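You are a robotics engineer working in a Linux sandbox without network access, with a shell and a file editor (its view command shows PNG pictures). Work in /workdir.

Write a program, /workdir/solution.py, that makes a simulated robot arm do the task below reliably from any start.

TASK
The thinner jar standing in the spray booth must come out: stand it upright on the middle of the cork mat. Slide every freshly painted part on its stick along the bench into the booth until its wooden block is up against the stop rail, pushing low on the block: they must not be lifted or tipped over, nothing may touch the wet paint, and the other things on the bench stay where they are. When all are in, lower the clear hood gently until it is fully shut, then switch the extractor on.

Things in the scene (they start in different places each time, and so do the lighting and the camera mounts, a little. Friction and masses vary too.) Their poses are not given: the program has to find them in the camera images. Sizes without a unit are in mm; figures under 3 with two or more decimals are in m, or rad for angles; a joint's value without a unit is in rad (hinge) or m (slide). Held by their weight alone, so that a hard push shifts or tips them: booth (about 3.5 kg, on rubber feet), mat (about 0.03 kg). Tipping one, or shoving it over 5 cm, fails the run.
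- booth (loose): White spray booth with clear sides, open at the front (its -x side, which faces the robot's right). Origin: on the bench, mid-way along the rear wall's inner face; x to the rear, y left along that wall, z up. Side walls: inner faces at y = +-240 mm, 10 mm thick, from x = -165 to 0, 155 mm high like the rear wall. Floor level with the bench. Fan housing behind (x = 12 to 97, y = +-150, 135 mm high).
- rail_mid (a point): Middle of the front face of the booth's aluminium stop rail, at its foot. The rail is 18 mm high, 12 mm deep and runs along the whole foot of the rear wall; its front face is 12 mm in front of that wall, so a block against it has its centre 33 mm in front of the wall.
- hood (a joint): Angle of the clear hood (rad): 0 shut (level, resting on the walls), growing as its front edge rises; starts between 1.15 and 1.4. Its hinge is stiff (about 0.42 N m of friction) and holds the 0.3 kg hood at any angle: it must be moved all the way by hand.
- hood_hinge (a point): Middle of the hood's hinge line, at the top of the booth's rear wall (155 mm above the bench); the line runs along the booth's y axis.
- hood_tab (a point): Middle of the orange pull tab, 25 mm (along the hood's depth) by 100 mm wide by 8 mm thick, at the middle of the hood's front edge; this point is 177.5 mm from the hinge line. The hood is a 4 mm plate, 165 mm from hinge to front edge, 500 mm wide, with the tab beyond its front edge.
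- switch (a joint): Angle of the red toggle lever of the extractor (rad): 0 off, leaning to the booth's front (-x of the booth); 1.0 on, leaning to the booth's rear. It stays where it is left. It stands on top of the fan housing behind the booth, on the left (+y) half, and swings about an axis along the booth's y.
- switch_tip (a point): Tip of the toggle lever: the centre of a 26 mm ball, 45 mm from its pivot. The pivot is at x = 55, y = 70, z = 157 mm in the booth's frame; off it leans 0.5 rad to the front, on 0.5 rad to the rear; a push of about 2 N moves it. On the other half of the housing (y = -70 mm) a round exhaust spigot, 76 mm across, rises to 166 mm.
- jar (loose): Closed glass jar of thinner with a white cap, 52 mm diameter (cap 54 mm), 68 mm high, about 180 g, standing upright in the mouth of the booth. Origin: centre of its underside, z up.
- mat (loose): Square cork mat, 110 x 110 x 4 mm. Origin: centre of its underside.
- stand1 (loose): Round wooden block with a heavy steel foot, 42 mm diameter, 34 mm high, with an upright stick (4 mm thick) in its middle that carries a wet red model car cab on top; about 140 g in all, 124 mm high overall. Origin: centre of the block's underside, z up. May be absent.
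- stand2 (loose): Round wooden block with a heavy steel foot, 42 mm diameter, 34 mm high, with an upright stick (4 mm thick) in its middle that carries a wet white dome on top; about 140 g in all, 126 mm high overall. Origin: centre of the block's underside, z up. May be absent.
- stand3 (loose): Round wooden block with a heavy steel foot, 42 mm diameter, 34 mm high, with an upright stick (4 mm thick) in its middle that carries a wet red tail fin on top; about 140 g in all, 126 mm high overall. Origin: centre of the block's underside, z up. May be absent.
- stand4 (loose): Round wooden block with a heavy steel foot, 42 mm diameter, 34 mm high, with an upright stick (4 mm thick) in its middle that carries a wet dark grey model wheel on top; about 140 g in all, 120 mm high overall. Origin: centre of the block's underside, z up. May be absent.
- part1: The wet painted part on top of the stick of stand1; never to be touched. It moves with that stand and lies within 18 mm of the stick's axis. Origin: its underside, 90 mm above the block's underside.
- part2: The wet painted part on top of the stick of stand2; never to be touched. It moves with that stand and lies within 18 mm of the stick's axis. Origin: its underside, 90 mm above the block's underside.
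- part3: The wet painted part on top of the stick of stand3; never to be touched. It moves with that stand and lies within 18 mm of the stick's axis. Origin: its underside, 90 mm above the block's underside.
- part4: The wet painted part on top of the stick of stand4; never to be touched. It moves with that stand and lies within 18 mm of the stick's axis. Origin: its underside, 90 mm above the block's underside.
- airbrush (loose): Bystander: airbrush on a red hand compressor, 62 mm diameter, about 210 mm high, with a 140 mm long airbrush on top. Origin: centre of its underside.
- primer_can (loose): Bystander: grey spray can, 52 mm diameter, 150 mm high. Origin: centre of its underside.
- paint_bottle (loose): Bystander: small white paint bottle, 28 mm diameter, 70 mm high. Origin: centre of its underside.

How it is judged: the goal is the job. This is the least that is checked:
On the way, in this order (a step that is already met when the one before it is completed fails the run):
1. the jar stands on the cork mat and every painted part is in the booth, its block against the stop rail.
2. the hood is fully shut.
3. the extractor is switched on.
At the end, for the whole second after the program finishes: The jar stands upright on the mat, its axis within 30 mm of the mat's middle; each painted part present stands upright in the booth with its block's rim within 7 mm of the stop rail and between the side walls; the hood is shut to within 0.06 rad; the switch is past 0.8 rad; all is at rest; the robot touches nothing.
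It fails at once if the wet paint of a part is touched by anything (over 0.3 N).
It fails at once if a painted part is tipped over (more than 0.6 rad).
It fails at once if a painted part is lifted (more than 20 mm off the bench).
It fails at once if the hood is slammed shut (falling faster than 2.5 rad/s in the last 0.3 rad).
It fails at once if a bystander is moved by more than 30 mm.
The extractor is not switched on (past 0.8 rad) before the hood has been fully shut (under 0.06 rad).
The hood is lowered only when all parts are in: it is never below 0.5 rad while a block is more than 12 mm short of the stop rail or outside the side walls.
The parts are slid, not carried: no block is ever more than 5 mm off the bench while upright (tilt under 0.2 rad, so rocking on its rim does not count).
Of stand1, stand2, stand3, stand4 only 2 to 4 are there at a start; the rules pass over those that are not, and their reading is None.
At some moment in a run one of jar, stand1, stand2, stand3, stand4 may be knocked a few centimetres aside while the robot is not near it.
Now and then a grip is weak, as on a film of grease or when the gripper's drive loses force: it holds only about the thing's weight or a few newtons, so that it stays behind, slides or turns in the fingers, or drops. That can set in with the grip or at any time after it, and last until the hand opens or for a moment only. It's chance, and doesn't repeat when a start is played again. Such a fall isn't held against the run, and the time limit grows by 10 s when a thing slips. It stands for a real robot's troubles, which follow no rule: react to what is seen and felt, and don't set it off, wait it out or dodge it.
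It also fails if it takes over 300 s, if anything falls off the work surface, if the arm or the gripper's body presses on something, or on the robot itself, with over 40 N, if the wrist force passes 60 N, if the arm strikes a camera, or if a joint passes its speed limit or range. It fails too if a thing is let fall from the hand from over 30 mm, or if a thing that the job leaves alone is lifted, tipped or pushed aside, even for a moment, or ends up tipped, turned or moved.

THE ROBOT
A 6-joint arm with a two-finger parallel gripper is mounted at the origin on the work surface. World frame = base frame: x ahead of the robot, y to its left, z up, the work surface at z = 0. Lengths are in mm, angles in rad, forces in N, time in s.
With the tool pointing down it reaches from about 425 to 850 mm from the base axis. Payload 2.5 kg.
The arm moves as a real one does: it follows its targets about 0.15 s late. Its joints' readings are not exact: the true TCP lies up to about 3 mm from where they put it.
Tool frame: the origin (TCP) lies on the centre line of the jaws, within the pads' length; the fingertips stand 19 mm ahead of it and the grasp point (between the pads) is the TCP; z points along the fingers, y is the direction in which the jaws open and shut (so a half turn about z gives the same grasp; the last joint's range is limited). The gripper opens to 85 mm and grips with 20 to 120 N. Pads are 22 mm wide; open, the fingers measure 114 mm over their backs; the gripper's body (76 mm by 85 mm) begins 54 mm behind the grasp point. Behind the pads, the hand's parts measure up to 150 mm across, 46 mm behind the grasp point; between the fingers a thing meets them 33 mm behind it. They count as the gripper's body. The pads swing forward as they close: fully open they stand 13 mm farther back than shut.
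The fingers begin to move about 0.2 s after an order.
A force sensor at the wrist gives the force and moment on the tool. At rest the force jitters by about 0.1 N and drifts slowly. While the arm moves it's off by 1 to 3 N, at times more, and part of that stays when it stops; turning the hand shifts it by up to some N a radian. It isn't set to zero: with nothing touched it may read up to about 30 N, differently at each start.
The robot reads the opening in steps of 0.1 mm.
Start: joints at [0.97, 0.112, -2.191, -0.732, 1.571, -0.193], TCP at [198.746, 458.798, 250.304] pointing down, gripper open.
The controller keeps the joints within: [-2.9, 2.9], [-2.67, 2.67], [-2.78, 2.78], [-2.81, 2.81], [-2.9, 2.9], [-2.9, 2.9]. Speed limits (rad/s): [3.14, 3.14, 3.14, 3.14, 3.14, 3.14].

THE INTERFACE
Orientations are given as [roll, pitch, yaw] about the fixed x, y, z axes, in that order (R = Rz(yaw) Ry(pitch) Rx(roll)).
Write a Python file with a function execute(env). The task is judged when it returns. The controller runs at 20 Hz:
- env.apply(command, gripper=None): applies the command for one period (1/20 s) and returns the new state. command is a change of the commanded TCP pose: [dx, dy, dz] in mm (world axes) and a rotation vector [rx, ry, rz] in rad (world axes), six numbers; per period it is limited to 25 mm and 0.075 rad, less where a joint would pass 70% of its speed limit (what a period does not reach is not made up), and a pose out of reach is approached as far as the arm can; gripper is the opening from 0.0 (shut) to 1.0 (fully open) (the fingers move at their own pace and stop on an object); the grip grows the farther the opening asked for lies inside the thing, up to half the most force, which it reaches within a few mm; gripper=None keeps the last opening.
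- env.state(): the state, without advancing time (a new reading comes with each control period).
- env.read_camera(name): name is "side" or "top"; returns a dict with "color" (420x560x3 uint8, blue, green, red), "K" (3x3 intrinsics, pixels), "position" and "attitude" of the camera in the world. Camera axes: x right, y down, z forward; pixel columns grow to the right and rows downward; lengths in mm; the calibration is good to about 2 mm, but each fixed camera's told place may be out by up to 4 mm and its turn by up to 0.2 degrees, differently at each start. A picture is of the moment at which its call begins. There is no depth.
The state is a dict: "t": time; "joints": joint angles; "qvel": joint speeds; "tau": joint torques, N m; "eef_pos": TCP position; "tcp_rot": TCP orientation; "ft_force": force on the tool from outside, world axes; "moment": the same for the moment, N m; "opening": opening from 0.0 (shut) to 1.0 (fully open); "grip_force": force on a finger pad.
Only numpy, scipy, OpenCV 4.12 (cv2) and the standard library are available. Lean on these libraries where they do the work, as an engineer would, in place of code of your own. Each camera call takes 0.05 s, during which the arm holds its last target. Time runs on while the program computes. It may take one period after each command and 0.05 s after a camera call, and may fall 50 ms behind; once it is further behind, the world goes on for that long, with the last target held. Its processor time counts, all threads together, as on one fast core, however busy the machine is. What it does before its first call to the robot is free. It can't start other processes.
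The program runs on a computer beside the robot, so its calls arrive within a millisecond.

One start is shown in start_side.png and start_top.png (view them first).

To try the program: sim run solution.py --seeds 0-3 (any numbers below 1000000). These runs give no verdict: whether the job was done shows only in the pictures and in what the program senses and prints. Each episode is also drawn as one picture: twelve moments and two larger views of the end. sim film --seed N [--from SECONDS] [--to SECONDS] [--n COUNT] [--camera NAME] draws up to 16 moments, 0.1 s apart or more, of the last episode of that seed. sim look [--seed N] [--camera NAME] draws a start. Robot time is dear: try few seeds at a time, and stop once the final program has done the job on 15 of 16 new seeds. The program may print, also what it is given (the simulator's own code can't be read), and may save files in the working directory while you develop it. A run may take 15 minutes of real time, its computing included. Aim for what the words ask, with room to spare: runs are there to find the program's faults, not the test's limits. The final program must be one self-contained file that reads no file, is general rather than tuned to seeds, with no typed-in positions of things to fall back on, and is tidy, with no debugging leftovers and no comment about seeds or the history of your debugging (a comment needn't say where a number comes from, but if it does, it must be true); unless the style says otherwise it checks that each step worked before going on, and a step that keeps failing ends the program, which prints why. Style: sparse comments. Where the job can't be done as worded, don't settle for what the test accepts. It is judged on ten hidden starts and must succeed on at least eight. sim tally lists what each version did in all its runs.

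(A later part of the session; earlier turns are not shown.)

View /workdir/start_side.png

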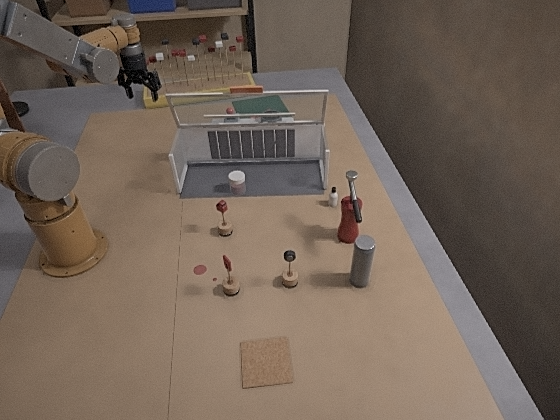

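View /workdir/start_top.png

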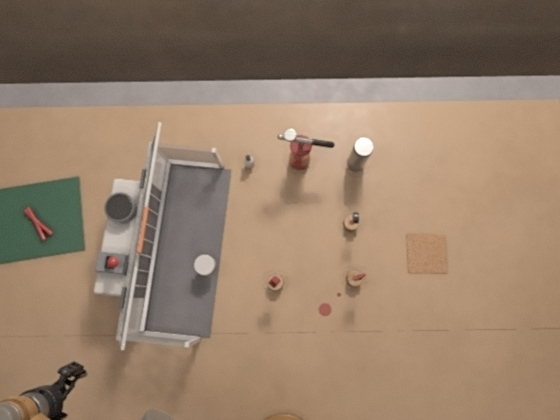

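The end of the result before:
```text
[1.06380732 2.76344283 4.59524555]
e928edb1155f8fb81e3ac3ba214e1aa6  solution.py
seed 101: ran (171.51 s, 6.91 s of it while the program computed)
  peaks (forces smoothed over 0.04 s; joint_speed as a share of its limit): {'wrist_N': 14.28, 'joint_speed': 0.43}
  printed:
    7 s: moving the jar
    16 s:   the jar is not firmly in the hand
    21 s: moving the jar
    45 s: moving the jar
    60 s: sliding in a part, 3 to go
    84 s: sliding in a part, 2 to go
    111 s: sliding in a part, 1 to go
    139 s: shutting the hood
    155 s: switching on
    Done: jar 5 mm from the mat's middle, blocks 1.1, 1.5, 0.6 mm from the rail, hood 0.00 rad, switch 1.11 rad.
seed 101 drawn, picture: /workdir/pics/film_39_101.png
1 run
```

```bash
cd /workdir; sim run solution.py --seeds 200-207 > v2.txt; grep -vE "printed:|^    [0-9]+ s: (sliding|shutting|switching)" v2.txt | sed 's/(forces smoothed.*limit)//'; grep -c sliding v2.txt
```

```text
seed 200: ran (164.42 s, 6.27 s of it while the program computed)
  peaks : {'wrist_N': 13.92, 'joint_speed': 0.43}
    8 s: moving the jar
    Done: jar 2 mm from the mat's middle, blocks -0.6, -0.5, 0.3, -0.3 mm from the rail, hood 0.00 rad, switch 1.08 rad.
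seed 201: ran (151.5 s, 6.2 s of it while the program computed)
  peaks : {'wrist_N': 12.13, 'joint_speed': 0.43}
    8 s: moving the jar
    12 s:   something has been knocked aside
    18 s: moving the jar
    Done: jar 2 mm from the mat's middle, blocks 0.1, 0.6, 0.2 mm from the rail, hood 0.00 rad, switch 1.09 rad.
seed 202: ran (141.67 s, 6.22 s of it while the program computed)
  peaks : {'wrist_N': 14.39, 'joint_speed': 0.43}
    8 s: moving the jar
    37 s:   something has been knocked aside
    43 s: moving the jar
    Done: jar 2 mm from the mat's middle, blocks -1.2, -1.2 mm from the rail, hood -0.03 rad, switch 1.08 rad.
seed 203: ran (152.6 s, 6.55 s of it while the program computed)
  peaks : {'wrist_N': 13.95, 'joint_speed': 0.43}
    8 s: moving the jar
    17 s:   the jar is not firmly in the hand
    22 s: moving the jar
    Done: jar 2 mm from the mat's middle, blocks 0.3, -0.0, -0.3 mm from the rail, hood 0.01 rad, switch 1.09 rad.
seed 204: ran (157.22 s, 6.17 s of it while the program computed)
  peaks : {'wrist_N': 13.02, 'joint_speed': 0.43}
    8 s: moving the jar
    31 s: moving the jar
    Done: jar 4 mm from the mat's middle, blocks -1.1, -2.1, -1.4 mm from the rail, hood 0.02 rad, switch 1.08 rad.
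seed 205: ran (127.37 s, 5.47 s of it while the program computed)
  peaks : {'wrist_N': 13.66, 'joint_speed': 0.43}
    8 s: moving the jar
    31 s: moving the jar
    Done: jar 1 mm from the mat's middle, blocks 0.3, -0.7 mm from the rail, hood 0.01 rad, switch 1.09 rad.
seed 206: ran (136.24 s, 5.69 s of it while the program computed)
  peaks : {'wrist_N': 15.52, 'joint_speed': 0.43}
    8 s: moving the jar
    Done: jar 3 mm from the mat's middle, blocks 1.0, 0.9 mm from the rail, hood 0.02 rad, switch 1.07 rad.
seed 207: ran (139.88 s, 5.13 s of it while the program computed)
  peaks : {'wrist_N': 13.27, 'joint_speed': 0.43}
    7 s: moving the jar
    Done: jar 2 mm from the mat's middle, blocks 0.2, -1.0, -1.0 mm from the rail, hood 0.00 rad, switch 1.11 rad.
seed 200 drawn, picture: /workdir/pics/film_47_200.png
seed 201 drawn, picture: /workdir/pics/film_47_201.png
seed 202 drawn, picture: /workdir/pics/film_47_202.png
seed 203 drawn, picture: /workdir/pics/film_47_203.png
seed 204 drawn, picture: /workdir/pics/film_47_204.png
seed 205 drawn, picture: /workdir/pics/film_47_205.png
seed 206 drawn, picture: /workdir/pics/film_47_206.png
seed 207 drawn, picture: /workdir/pics/film_47_207.png
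8 run
24
```

```bash
cd /workdir; sed -n '/seed 206: ran/,/Done/p' v2.txt; cat > ends.py <<'E'
import cv2,sys,numpy as np
t=[]
for f in sys.argv[1:]:
    I=cv2.imread(f);a=cv2.resize(I[40:225,80:220],(303,400),interpolation=cv2.INTER_CUBIC);b=I[725:1125,750:1020];c=I[725:1125,90:500]
    x=np.hstack([a,b,c]);cv2.putText(x,f[-7:-4],(5,20),0,.7,(0,255,255),2);t.append(x)
cv2.imwrite('t.png',np.vstack([np.hstack(t[i:i+2]) for i in range(0,len(t),2)]))
E
python3 ends.py pics/film_47_20?.png
fs=""; for a in "204 25 30" "205 25 30"; do set -- $a; fs="$fs $(sim film --seed $1 --from $2 --to $3 --n 8 --camera side | awk '{print $2}')"; done; python3 -c "
import cv2,sys,numpy as np
cv2.imwrite('t2.png',np.vstack([cv2.imread(f) for f in sys.argv[1:]]))" $fs
```

View /workdir/t.png

View /workdir/t2.png

```text
seed 206: ran (136.24 s, 5.69 s of it while the program computed)
  peaks (forces smoothed over 0.04 s; joint_speed as a share of its limit): {'wrist_N': 15.52, 'joint_speed': 0.43}
  printed:
    8 s: moving the jar
    32 s: sliding in a part, 2 to go
    58 s: sliding in a part, 1 to go
    85 s: sliding in a part, 1 to go
    103 s: shutting the hood
    119 s: switching on
    Done: jar 3 mm from the mat's middle, blocks 1.0, 0.9 mm from the rail, hood 0.02 rad, switch 1.07 rad.
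```

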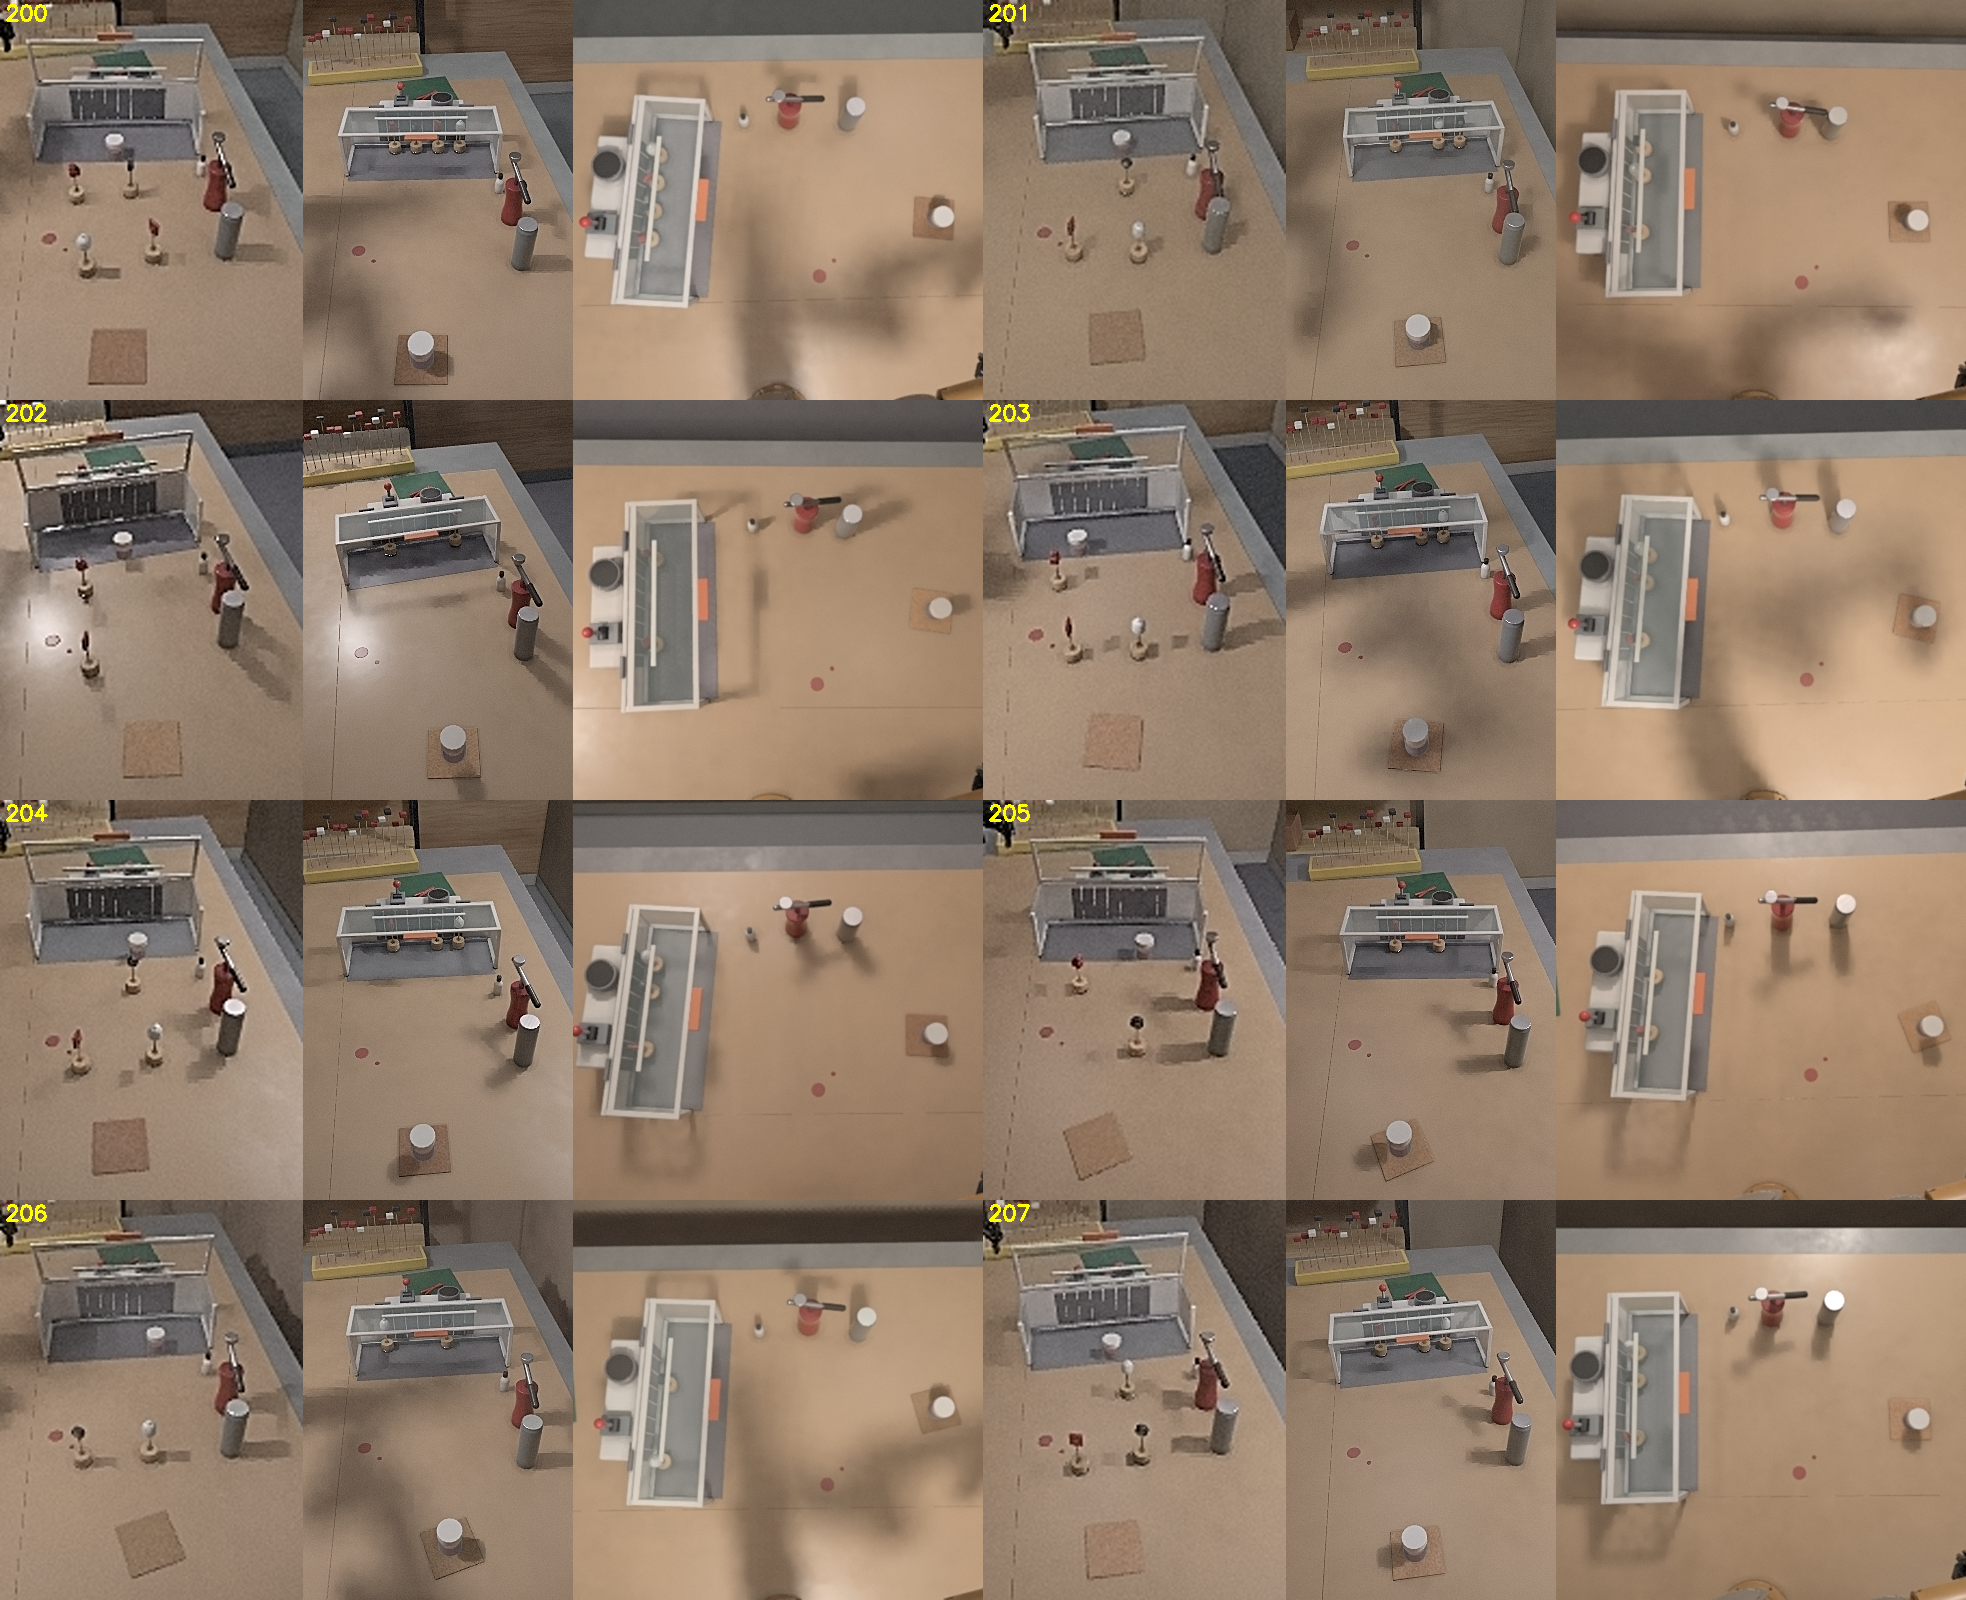

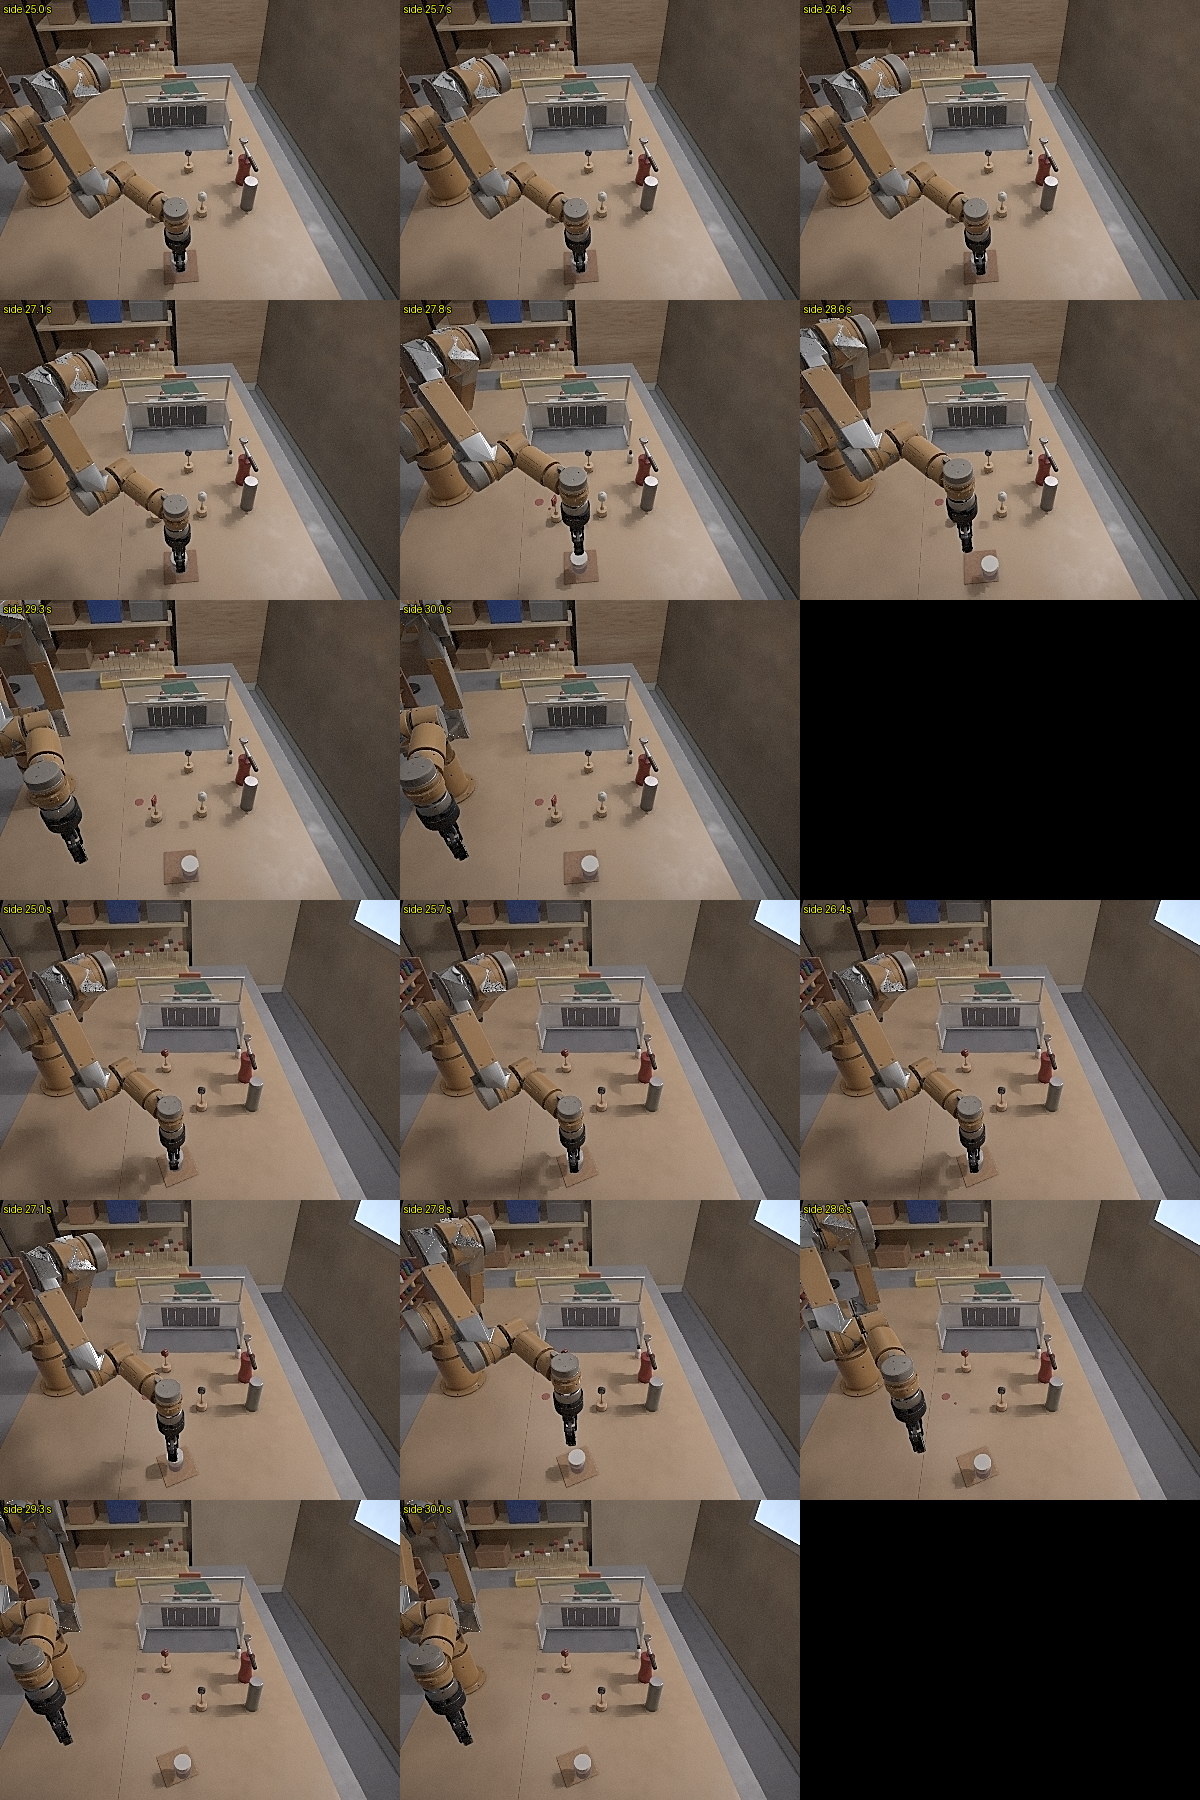

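```bash
cd /workdir; md5sum solution.py; a=$(sim film --seed 206 --from 78.5 --to 83 --n 12 --camera top | awk '{print $2}'); cp $a t2.png; sim run solution.py --seeds 208-215 > v3.txt; grep -vE "printed:|drawn|^    [0-9]+ s: (shutting|switching)" v3.txt | sed 's/(forces smoothed.*limit)//'; python3 ends.py $(grep drawn v3.txt | awk '{print $NF}'); sim tally | tail -2
```

View /workdir/t.png

View /workdir/t2.png

```text
e928edb1155f8fb81e3ac3ba214e1aa6  solution.py
seed 208: ran (194.05 s, 7.8 s of it while the program computed)
  peaks : {'wrist_N': 12.82, 'joint_speed': 0.43}
    7 s: moving the jar
    30 s: sliding in a part, 4 to go
    34 s:   something has been knocked aside
    39 s: moving the jar
    55 s: sliding in a part, 4 to go
    79 s: sliding in a part, 3 to go
    108 s: sliding in a part, 2 to go
    134 s: sliding in a part, 1 to go
    Done: jar 1 mm from the mat's middle, blocks 0.6, 0.9, 1.2, 0.7 mm from the rail, hood -0.00 rad, switch 1.09 rad.
seed 209: ran (164.63 s, 6.23 s of it while the program computed)
  peaks : {'wrist_N': 13.03, 'joint_speed': 0.43}
    7 s: moving the jar
    32 s: sliding in a part, 4 to go
    54 s: sliding in a part, 3 to go
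    78 s: sliding in a part, 2 to go
    105 s: sliding in a part, 1 to go
    Done: jar 5 mm from the mat's middle, blocks -0.3, -0.1, 0.9, 0.8 mm from the rail, hood 0.02 rad, switch 1.07 rad.
seed 210: ran (182.91 s, 6.51 s of it while the program computed)
  peaks : {'wrist_N': 16.67, 'joint_speed': 0.43}
    7 s: moving the jar
    31 s: sliding in a part, 4 to go
    45 s:   something has been knocked aside
    52 s: sliding in a part, 4 to go
    71 s: sliding in a part, 3 to go
    94 s: sliding in a part, 2 to go
    122 s: sliding in a part, 1 to go
    Done: jar 7 mm from the mat's middle, blocks -1.6, 0.0, -0.0, -0.9 mm from the rail, hood 0.00 rad, switch 1.08 rad.
seed 211: ran (115.17 s, 5.33 s of it while the program computed)
  peaks : {'wrist_N': 13.8, 'joint_speed': 0.43}
    8 s: moving the jar
    30 s: sliding in a part, 2 to go
    31 s:   something has been knocked aside
    32 s: sliding in a part, 2 to go
    54 s: sliding in a part, 1 to go
    Done: jar 3 mm from the mat's middle, blocks -0.5, -0.4 mm from the rail, hood 0.01 rad, switch 1.05 rad.
seed 212: ran (167.33 s, 6.13 s of it while the program computed)
  peaks : {'wrist_N': 15.26, 'joint_speed': 0.43}
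    8 s: moving the jar
    33 s: sliding in a part, 4 to go
    56 s: sliding in a part, 3 to go
    79 s: sliding in a part, 2 to go
    108 s: sliding in a part, 1 to go
    Done: jar 3 mm from the mat's middle, blocks 0.4, 0.8, -0.5, 0.8 mm from the rail, hood -0.03 rad, switch 1.04 rad.
seed 213: ran (113.89 s, 4.54 s of it while the program computed)
  peaks : {'wrist_N': 12.08, 'joint_speed': 0.43}
    8 s: moving the jar
    31 s: sliding in a part, 2 to go
    53 s: sliding in a part, 1 to go
    Done: jar 3 mm from the mat's middle, blocks -0.6, -0.9 mm from the rail, hood 0.00 rad, switch 1.10 rad.
seed 214: ran (116.04 s, 4.74 s of it while the program computed)
  peaks : {'wrist_N': 13.48, 'joint_speed': 0.43}
    8 s: moving the jar
    30 s: sliding in a part, 2 to go
    55 s: sliding in a part, 1 to go
    Done: jar 3 mm from the mat's middle, blocks 1.5, 0.1 mm from the rail, hood 0.02 rad, switch 1.13 rad.
seed 215: ran (143.34 s, 6.39 s of it while the program computed)
  peaks : {'wrist_N': 11.38, 'joint_speed': 0.43}
    8 s: moving the jar
    32 s: sliding in a part, 2 to go
    54 s: sliding in a part, 1 to go
    64 s:   something has been knocked aside
    70 s: moving the jar
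    86 s: sliding in a part, 1 to go
    Stopped: under the shut hood a block no longer shows at its place by the rail
8 run
version 9, solution.py: 4 runs, on seeds 100-103; peak wrist force 16 N, highest fall 0 mm, largest shift of a thing to be left alone 0 mm
version 10, solution.py as it stands: 17 runs, on seeds 101,200-215; peak wrist force 17 N, highest fall 0 mm, largest shift of a thing to be left alone 0 mm
```

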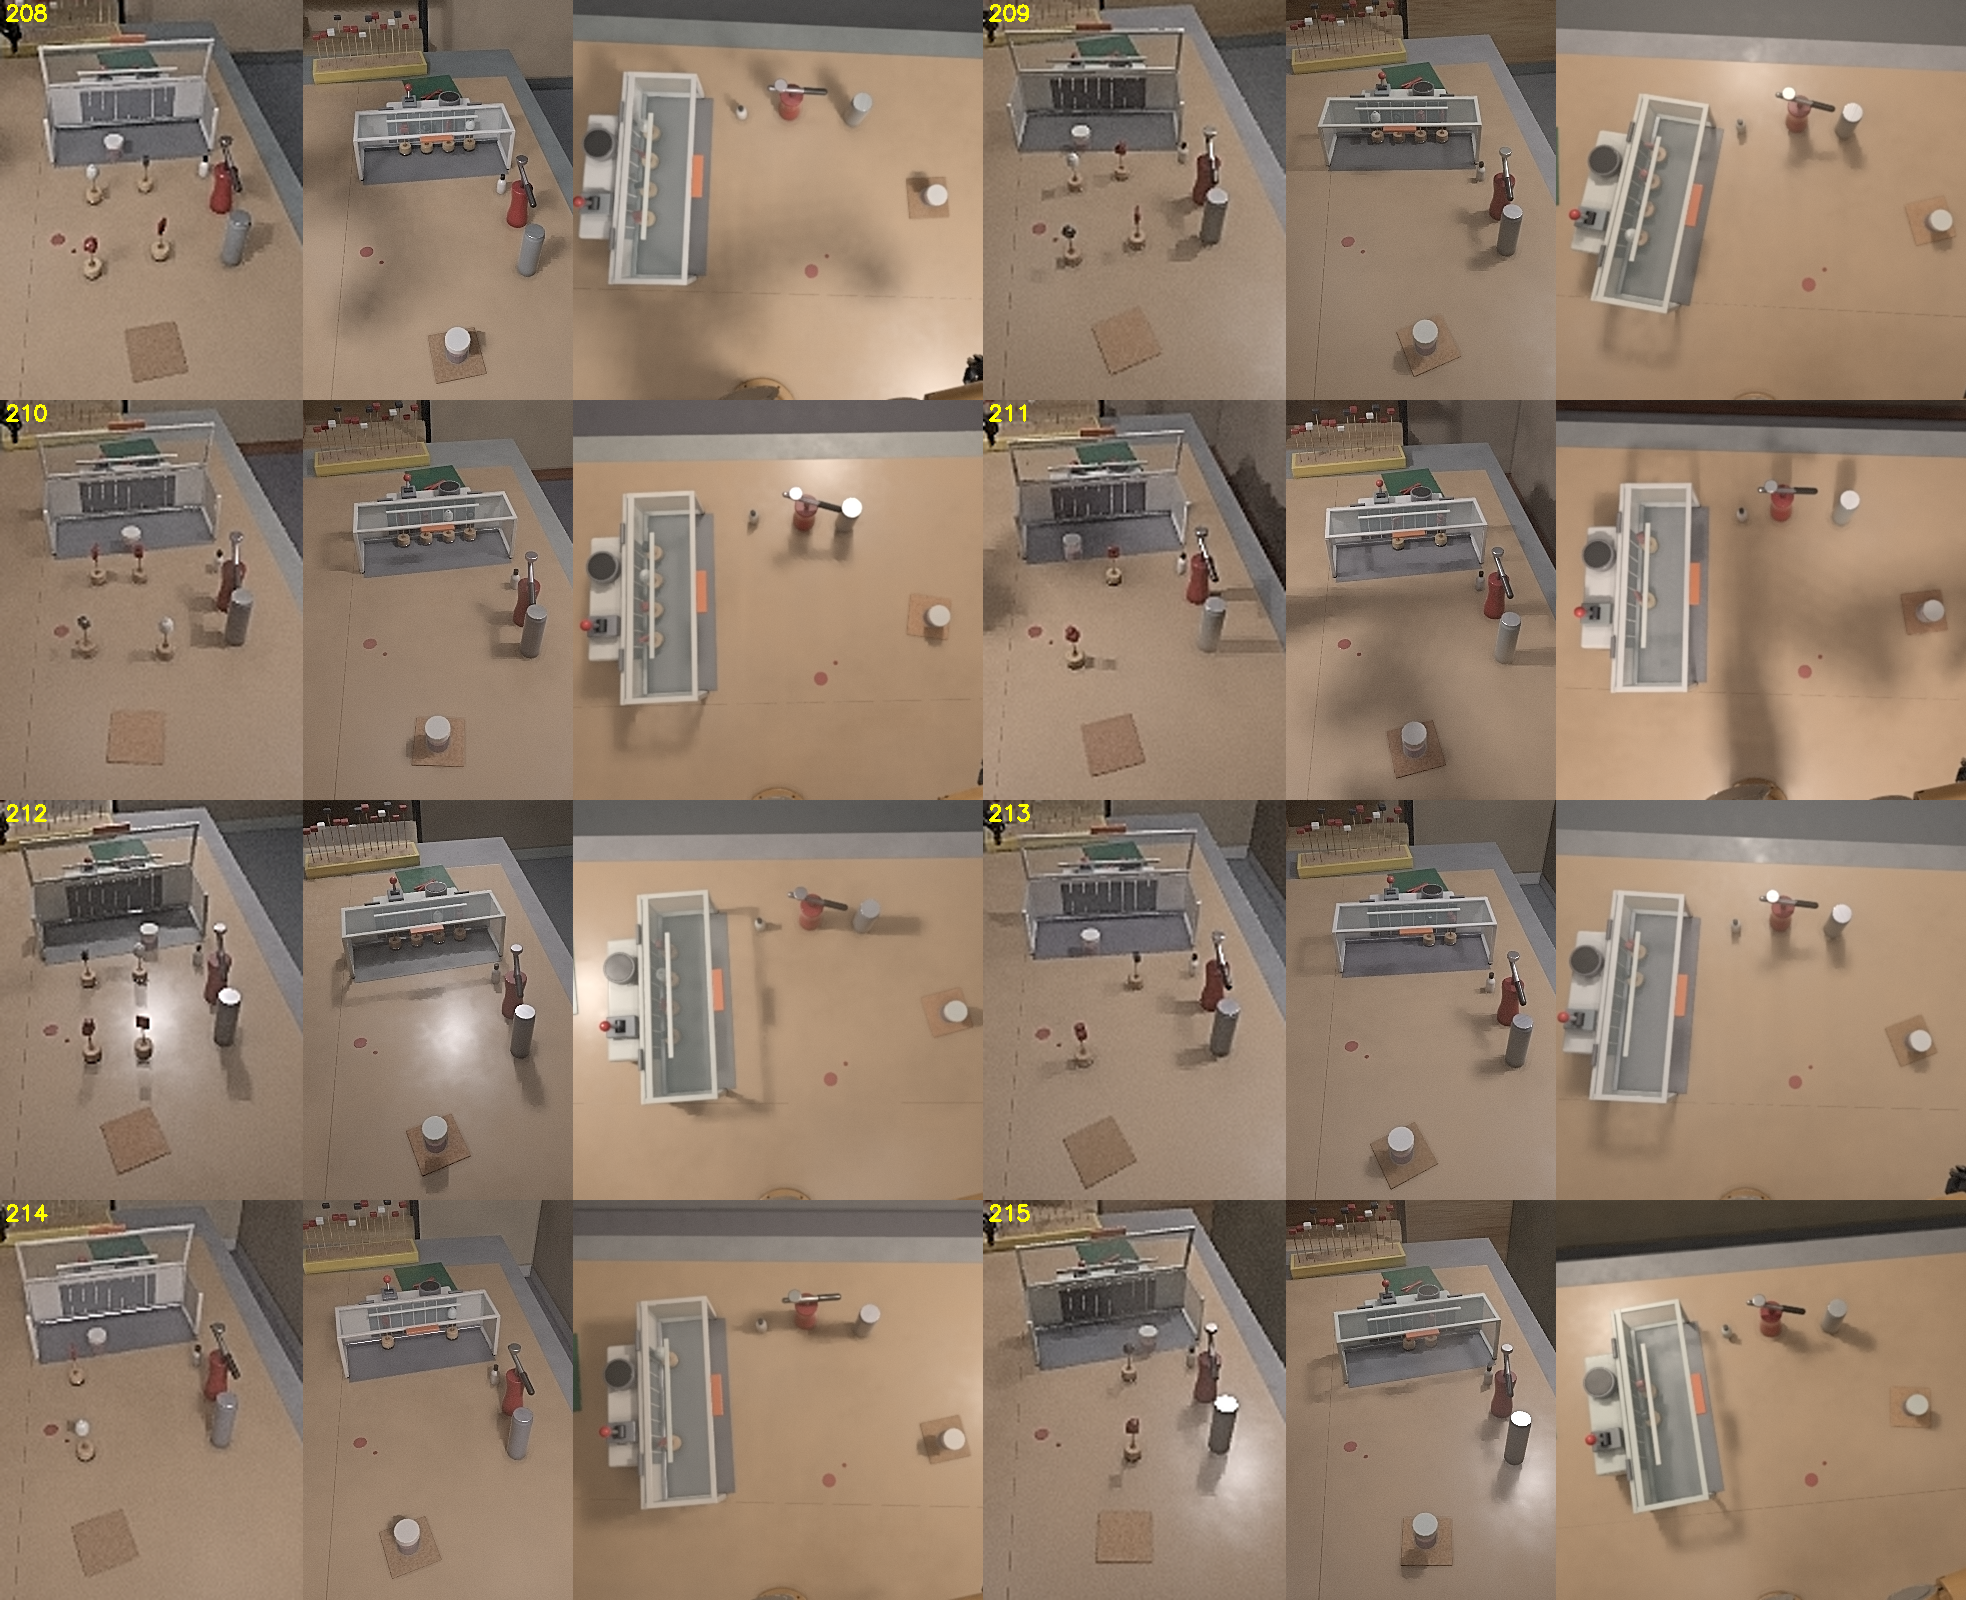

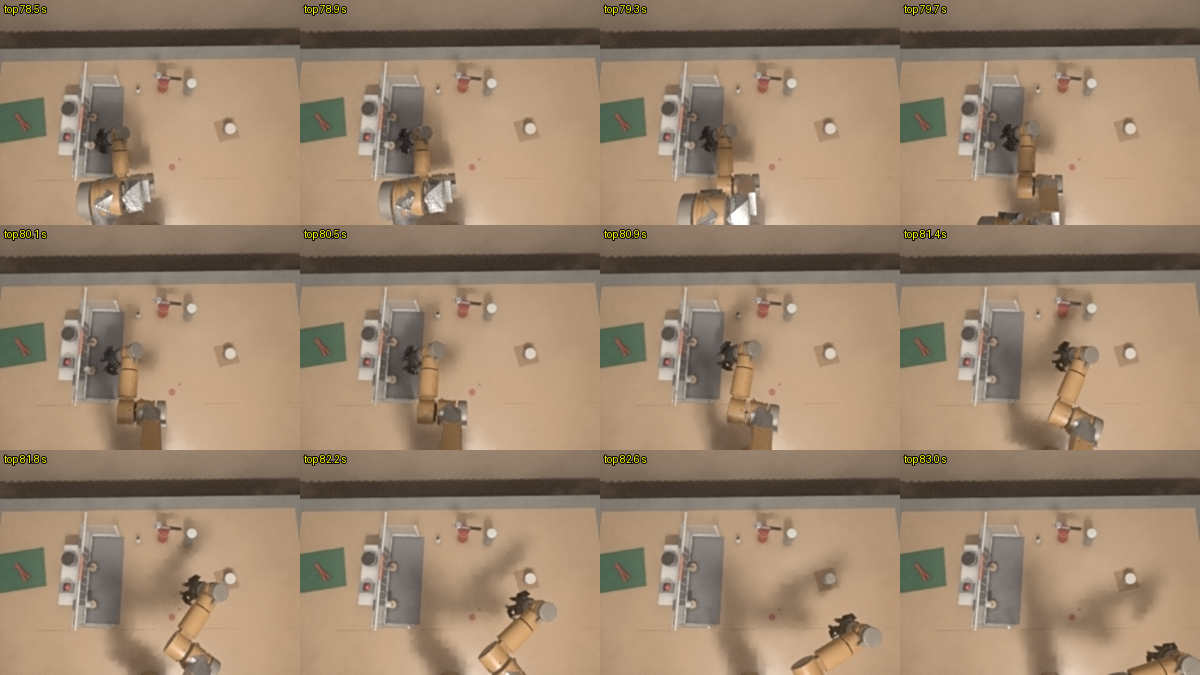

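```bash
cd /workdir; sed -n '/seed 215: ran/,/Stopped/p' v3.txt | tail -4; fs=""; for c in top side; do fs="$fs $(sim film --seed 215 --from 110 --to 143 --n 4 --camera $c | awk '{print $2}')"; done; python3 - $fs <<'E'
import cv2,sys,numpy as np
rows=[]
for f,(x0,y0,x1,y1) in zip(sys.argv[1:],((.17,.35,.37,.72),(.35,.28,.58,.5))):
    I=cv2.imread(f);H,W=I.shape[:2];print(I.shape)
    cols=2 if H/W>.6 else (3 if H/W>.4 else 4);w=W//cols;h=w*3//4
    t=[I[(k//cols)*h:(k//cols+1)*h,(k%cols)*w:(k%cols+1)*w] for k in (0,3)]
    t=[cv2.resize(a[int(y0*h):int(y1*h),int(x0*w):int(x1*w)],(800,int(800*(y1-y0)*h/((x1-x0)*w))),interpolation=cv2.INTER_CUBIC) for a in t]
    rows.append(np.hstack(t))
cv2.imwrite('t.png',np.vstack(rows))
E
```

View /workdir/t.png

```text
    86 s: sliding in a part, 1 to go
    110 s: shutting the hood
    127 s: switching on
    Stopped: under the shut hood a block no longer shows at its place by the rail
(900, 1200, 3)
(900, 1200, 3)
```

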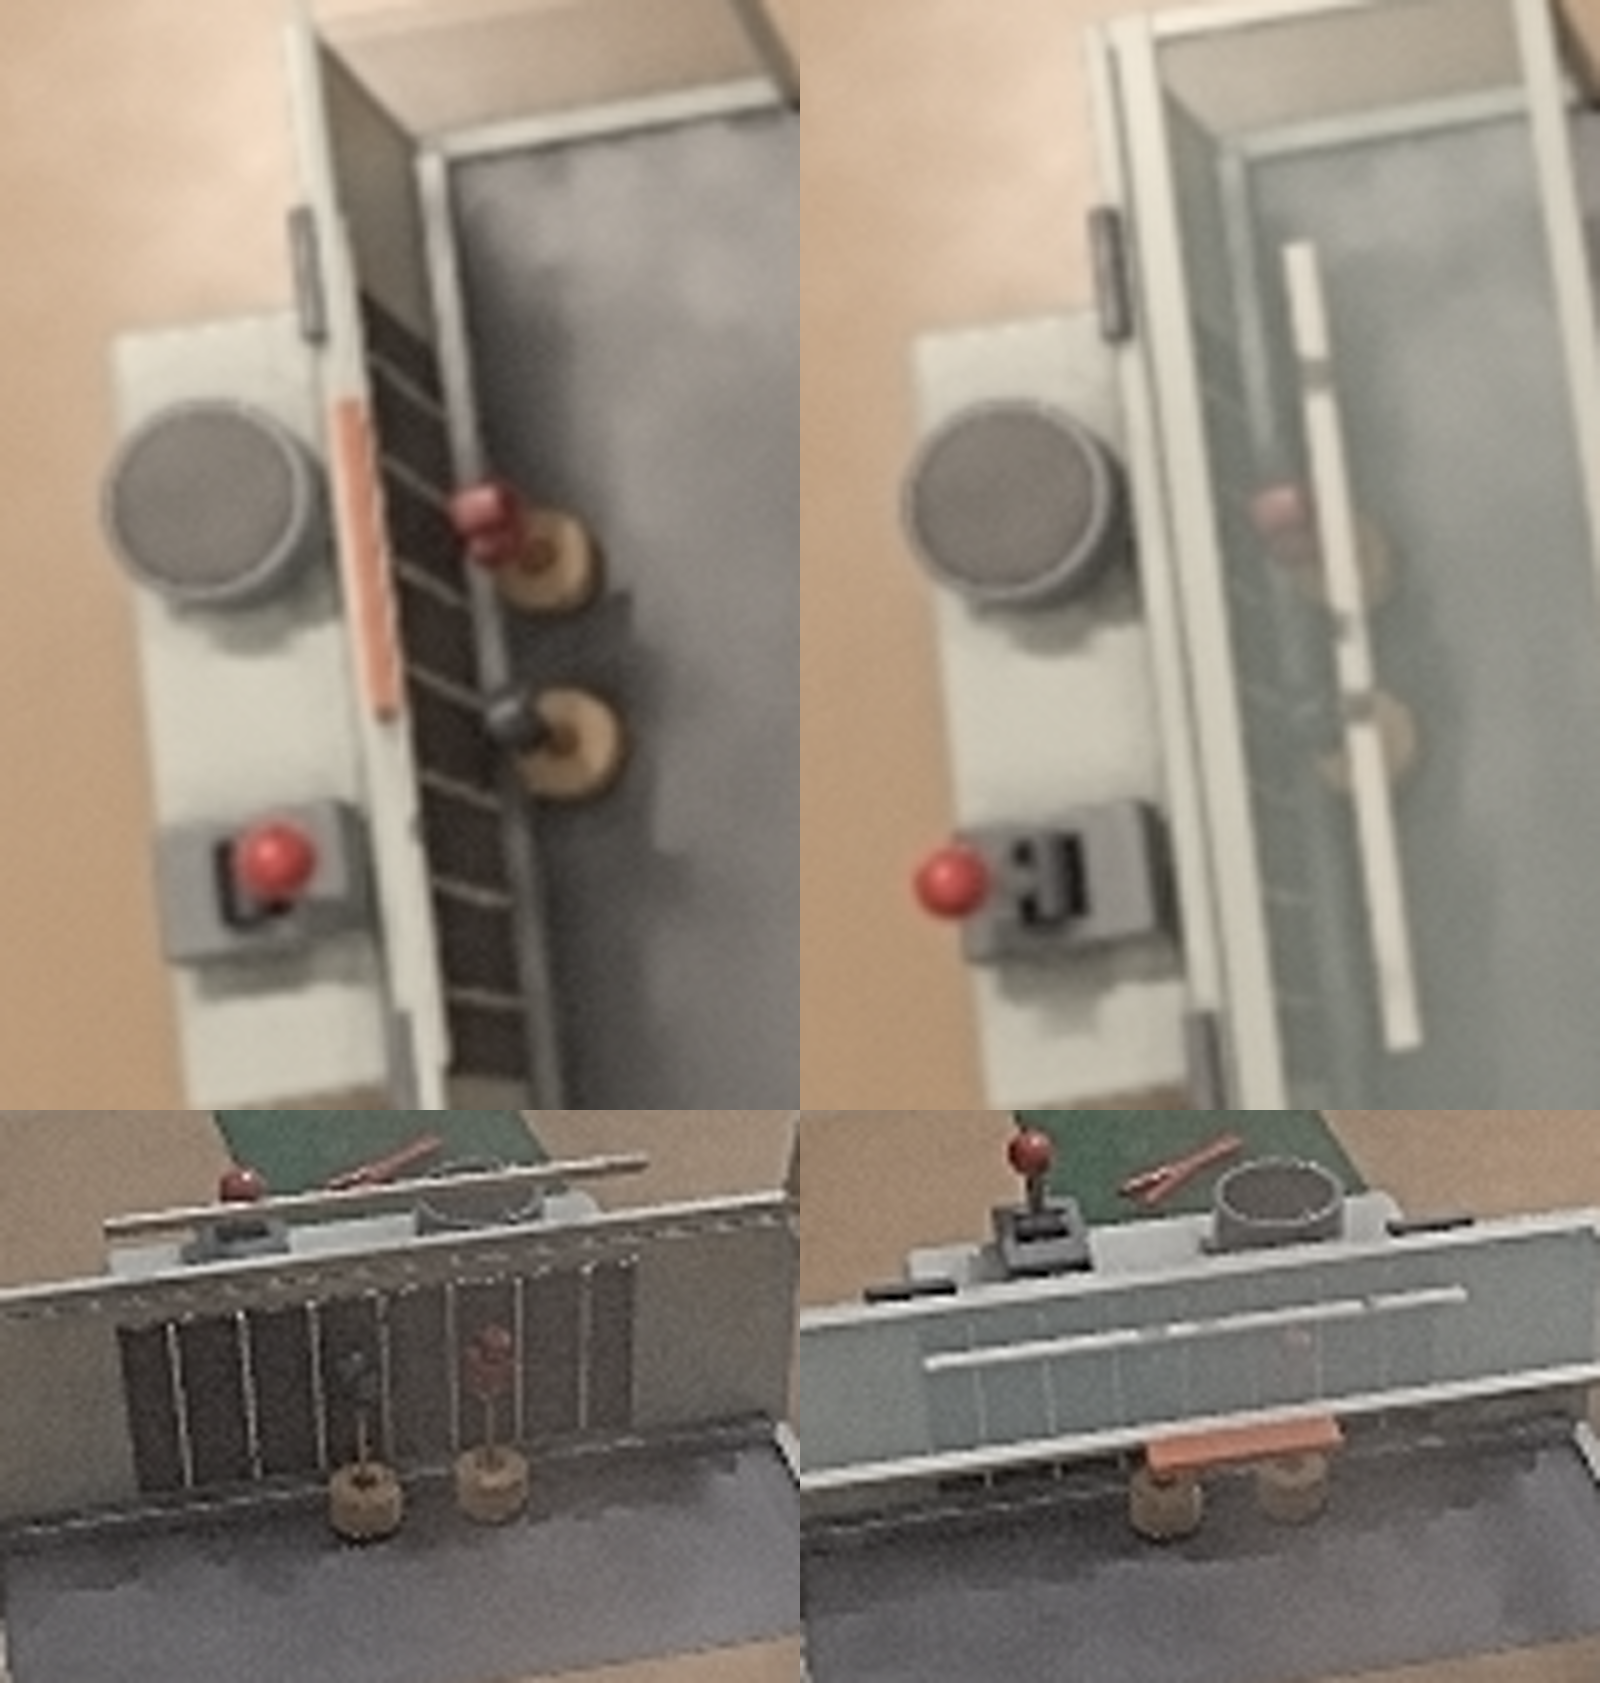

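```bash
cd /workdir; mkdir -p dev; for f in *; do case $f in solution.py|start_*.png|pics|dev) ;; *) mv $f dev/;; esac; done; ls; md5sum solution.py; grep -nE "open\(|pickle|DBG|seed" solution.py; sim tally | tail -1
```

```text
dev
pics
solution.py
start_side.png
start_top.png
e928edb1155f8fb81e3ac3ba214e1aa6  solution.py
version 10, solution.py as it stands: 17 runs, on seeds 101,200-215; peak wrist force 17 N, highest fall 0 mm, largest shift of a thing to be left alone 0 mm
```

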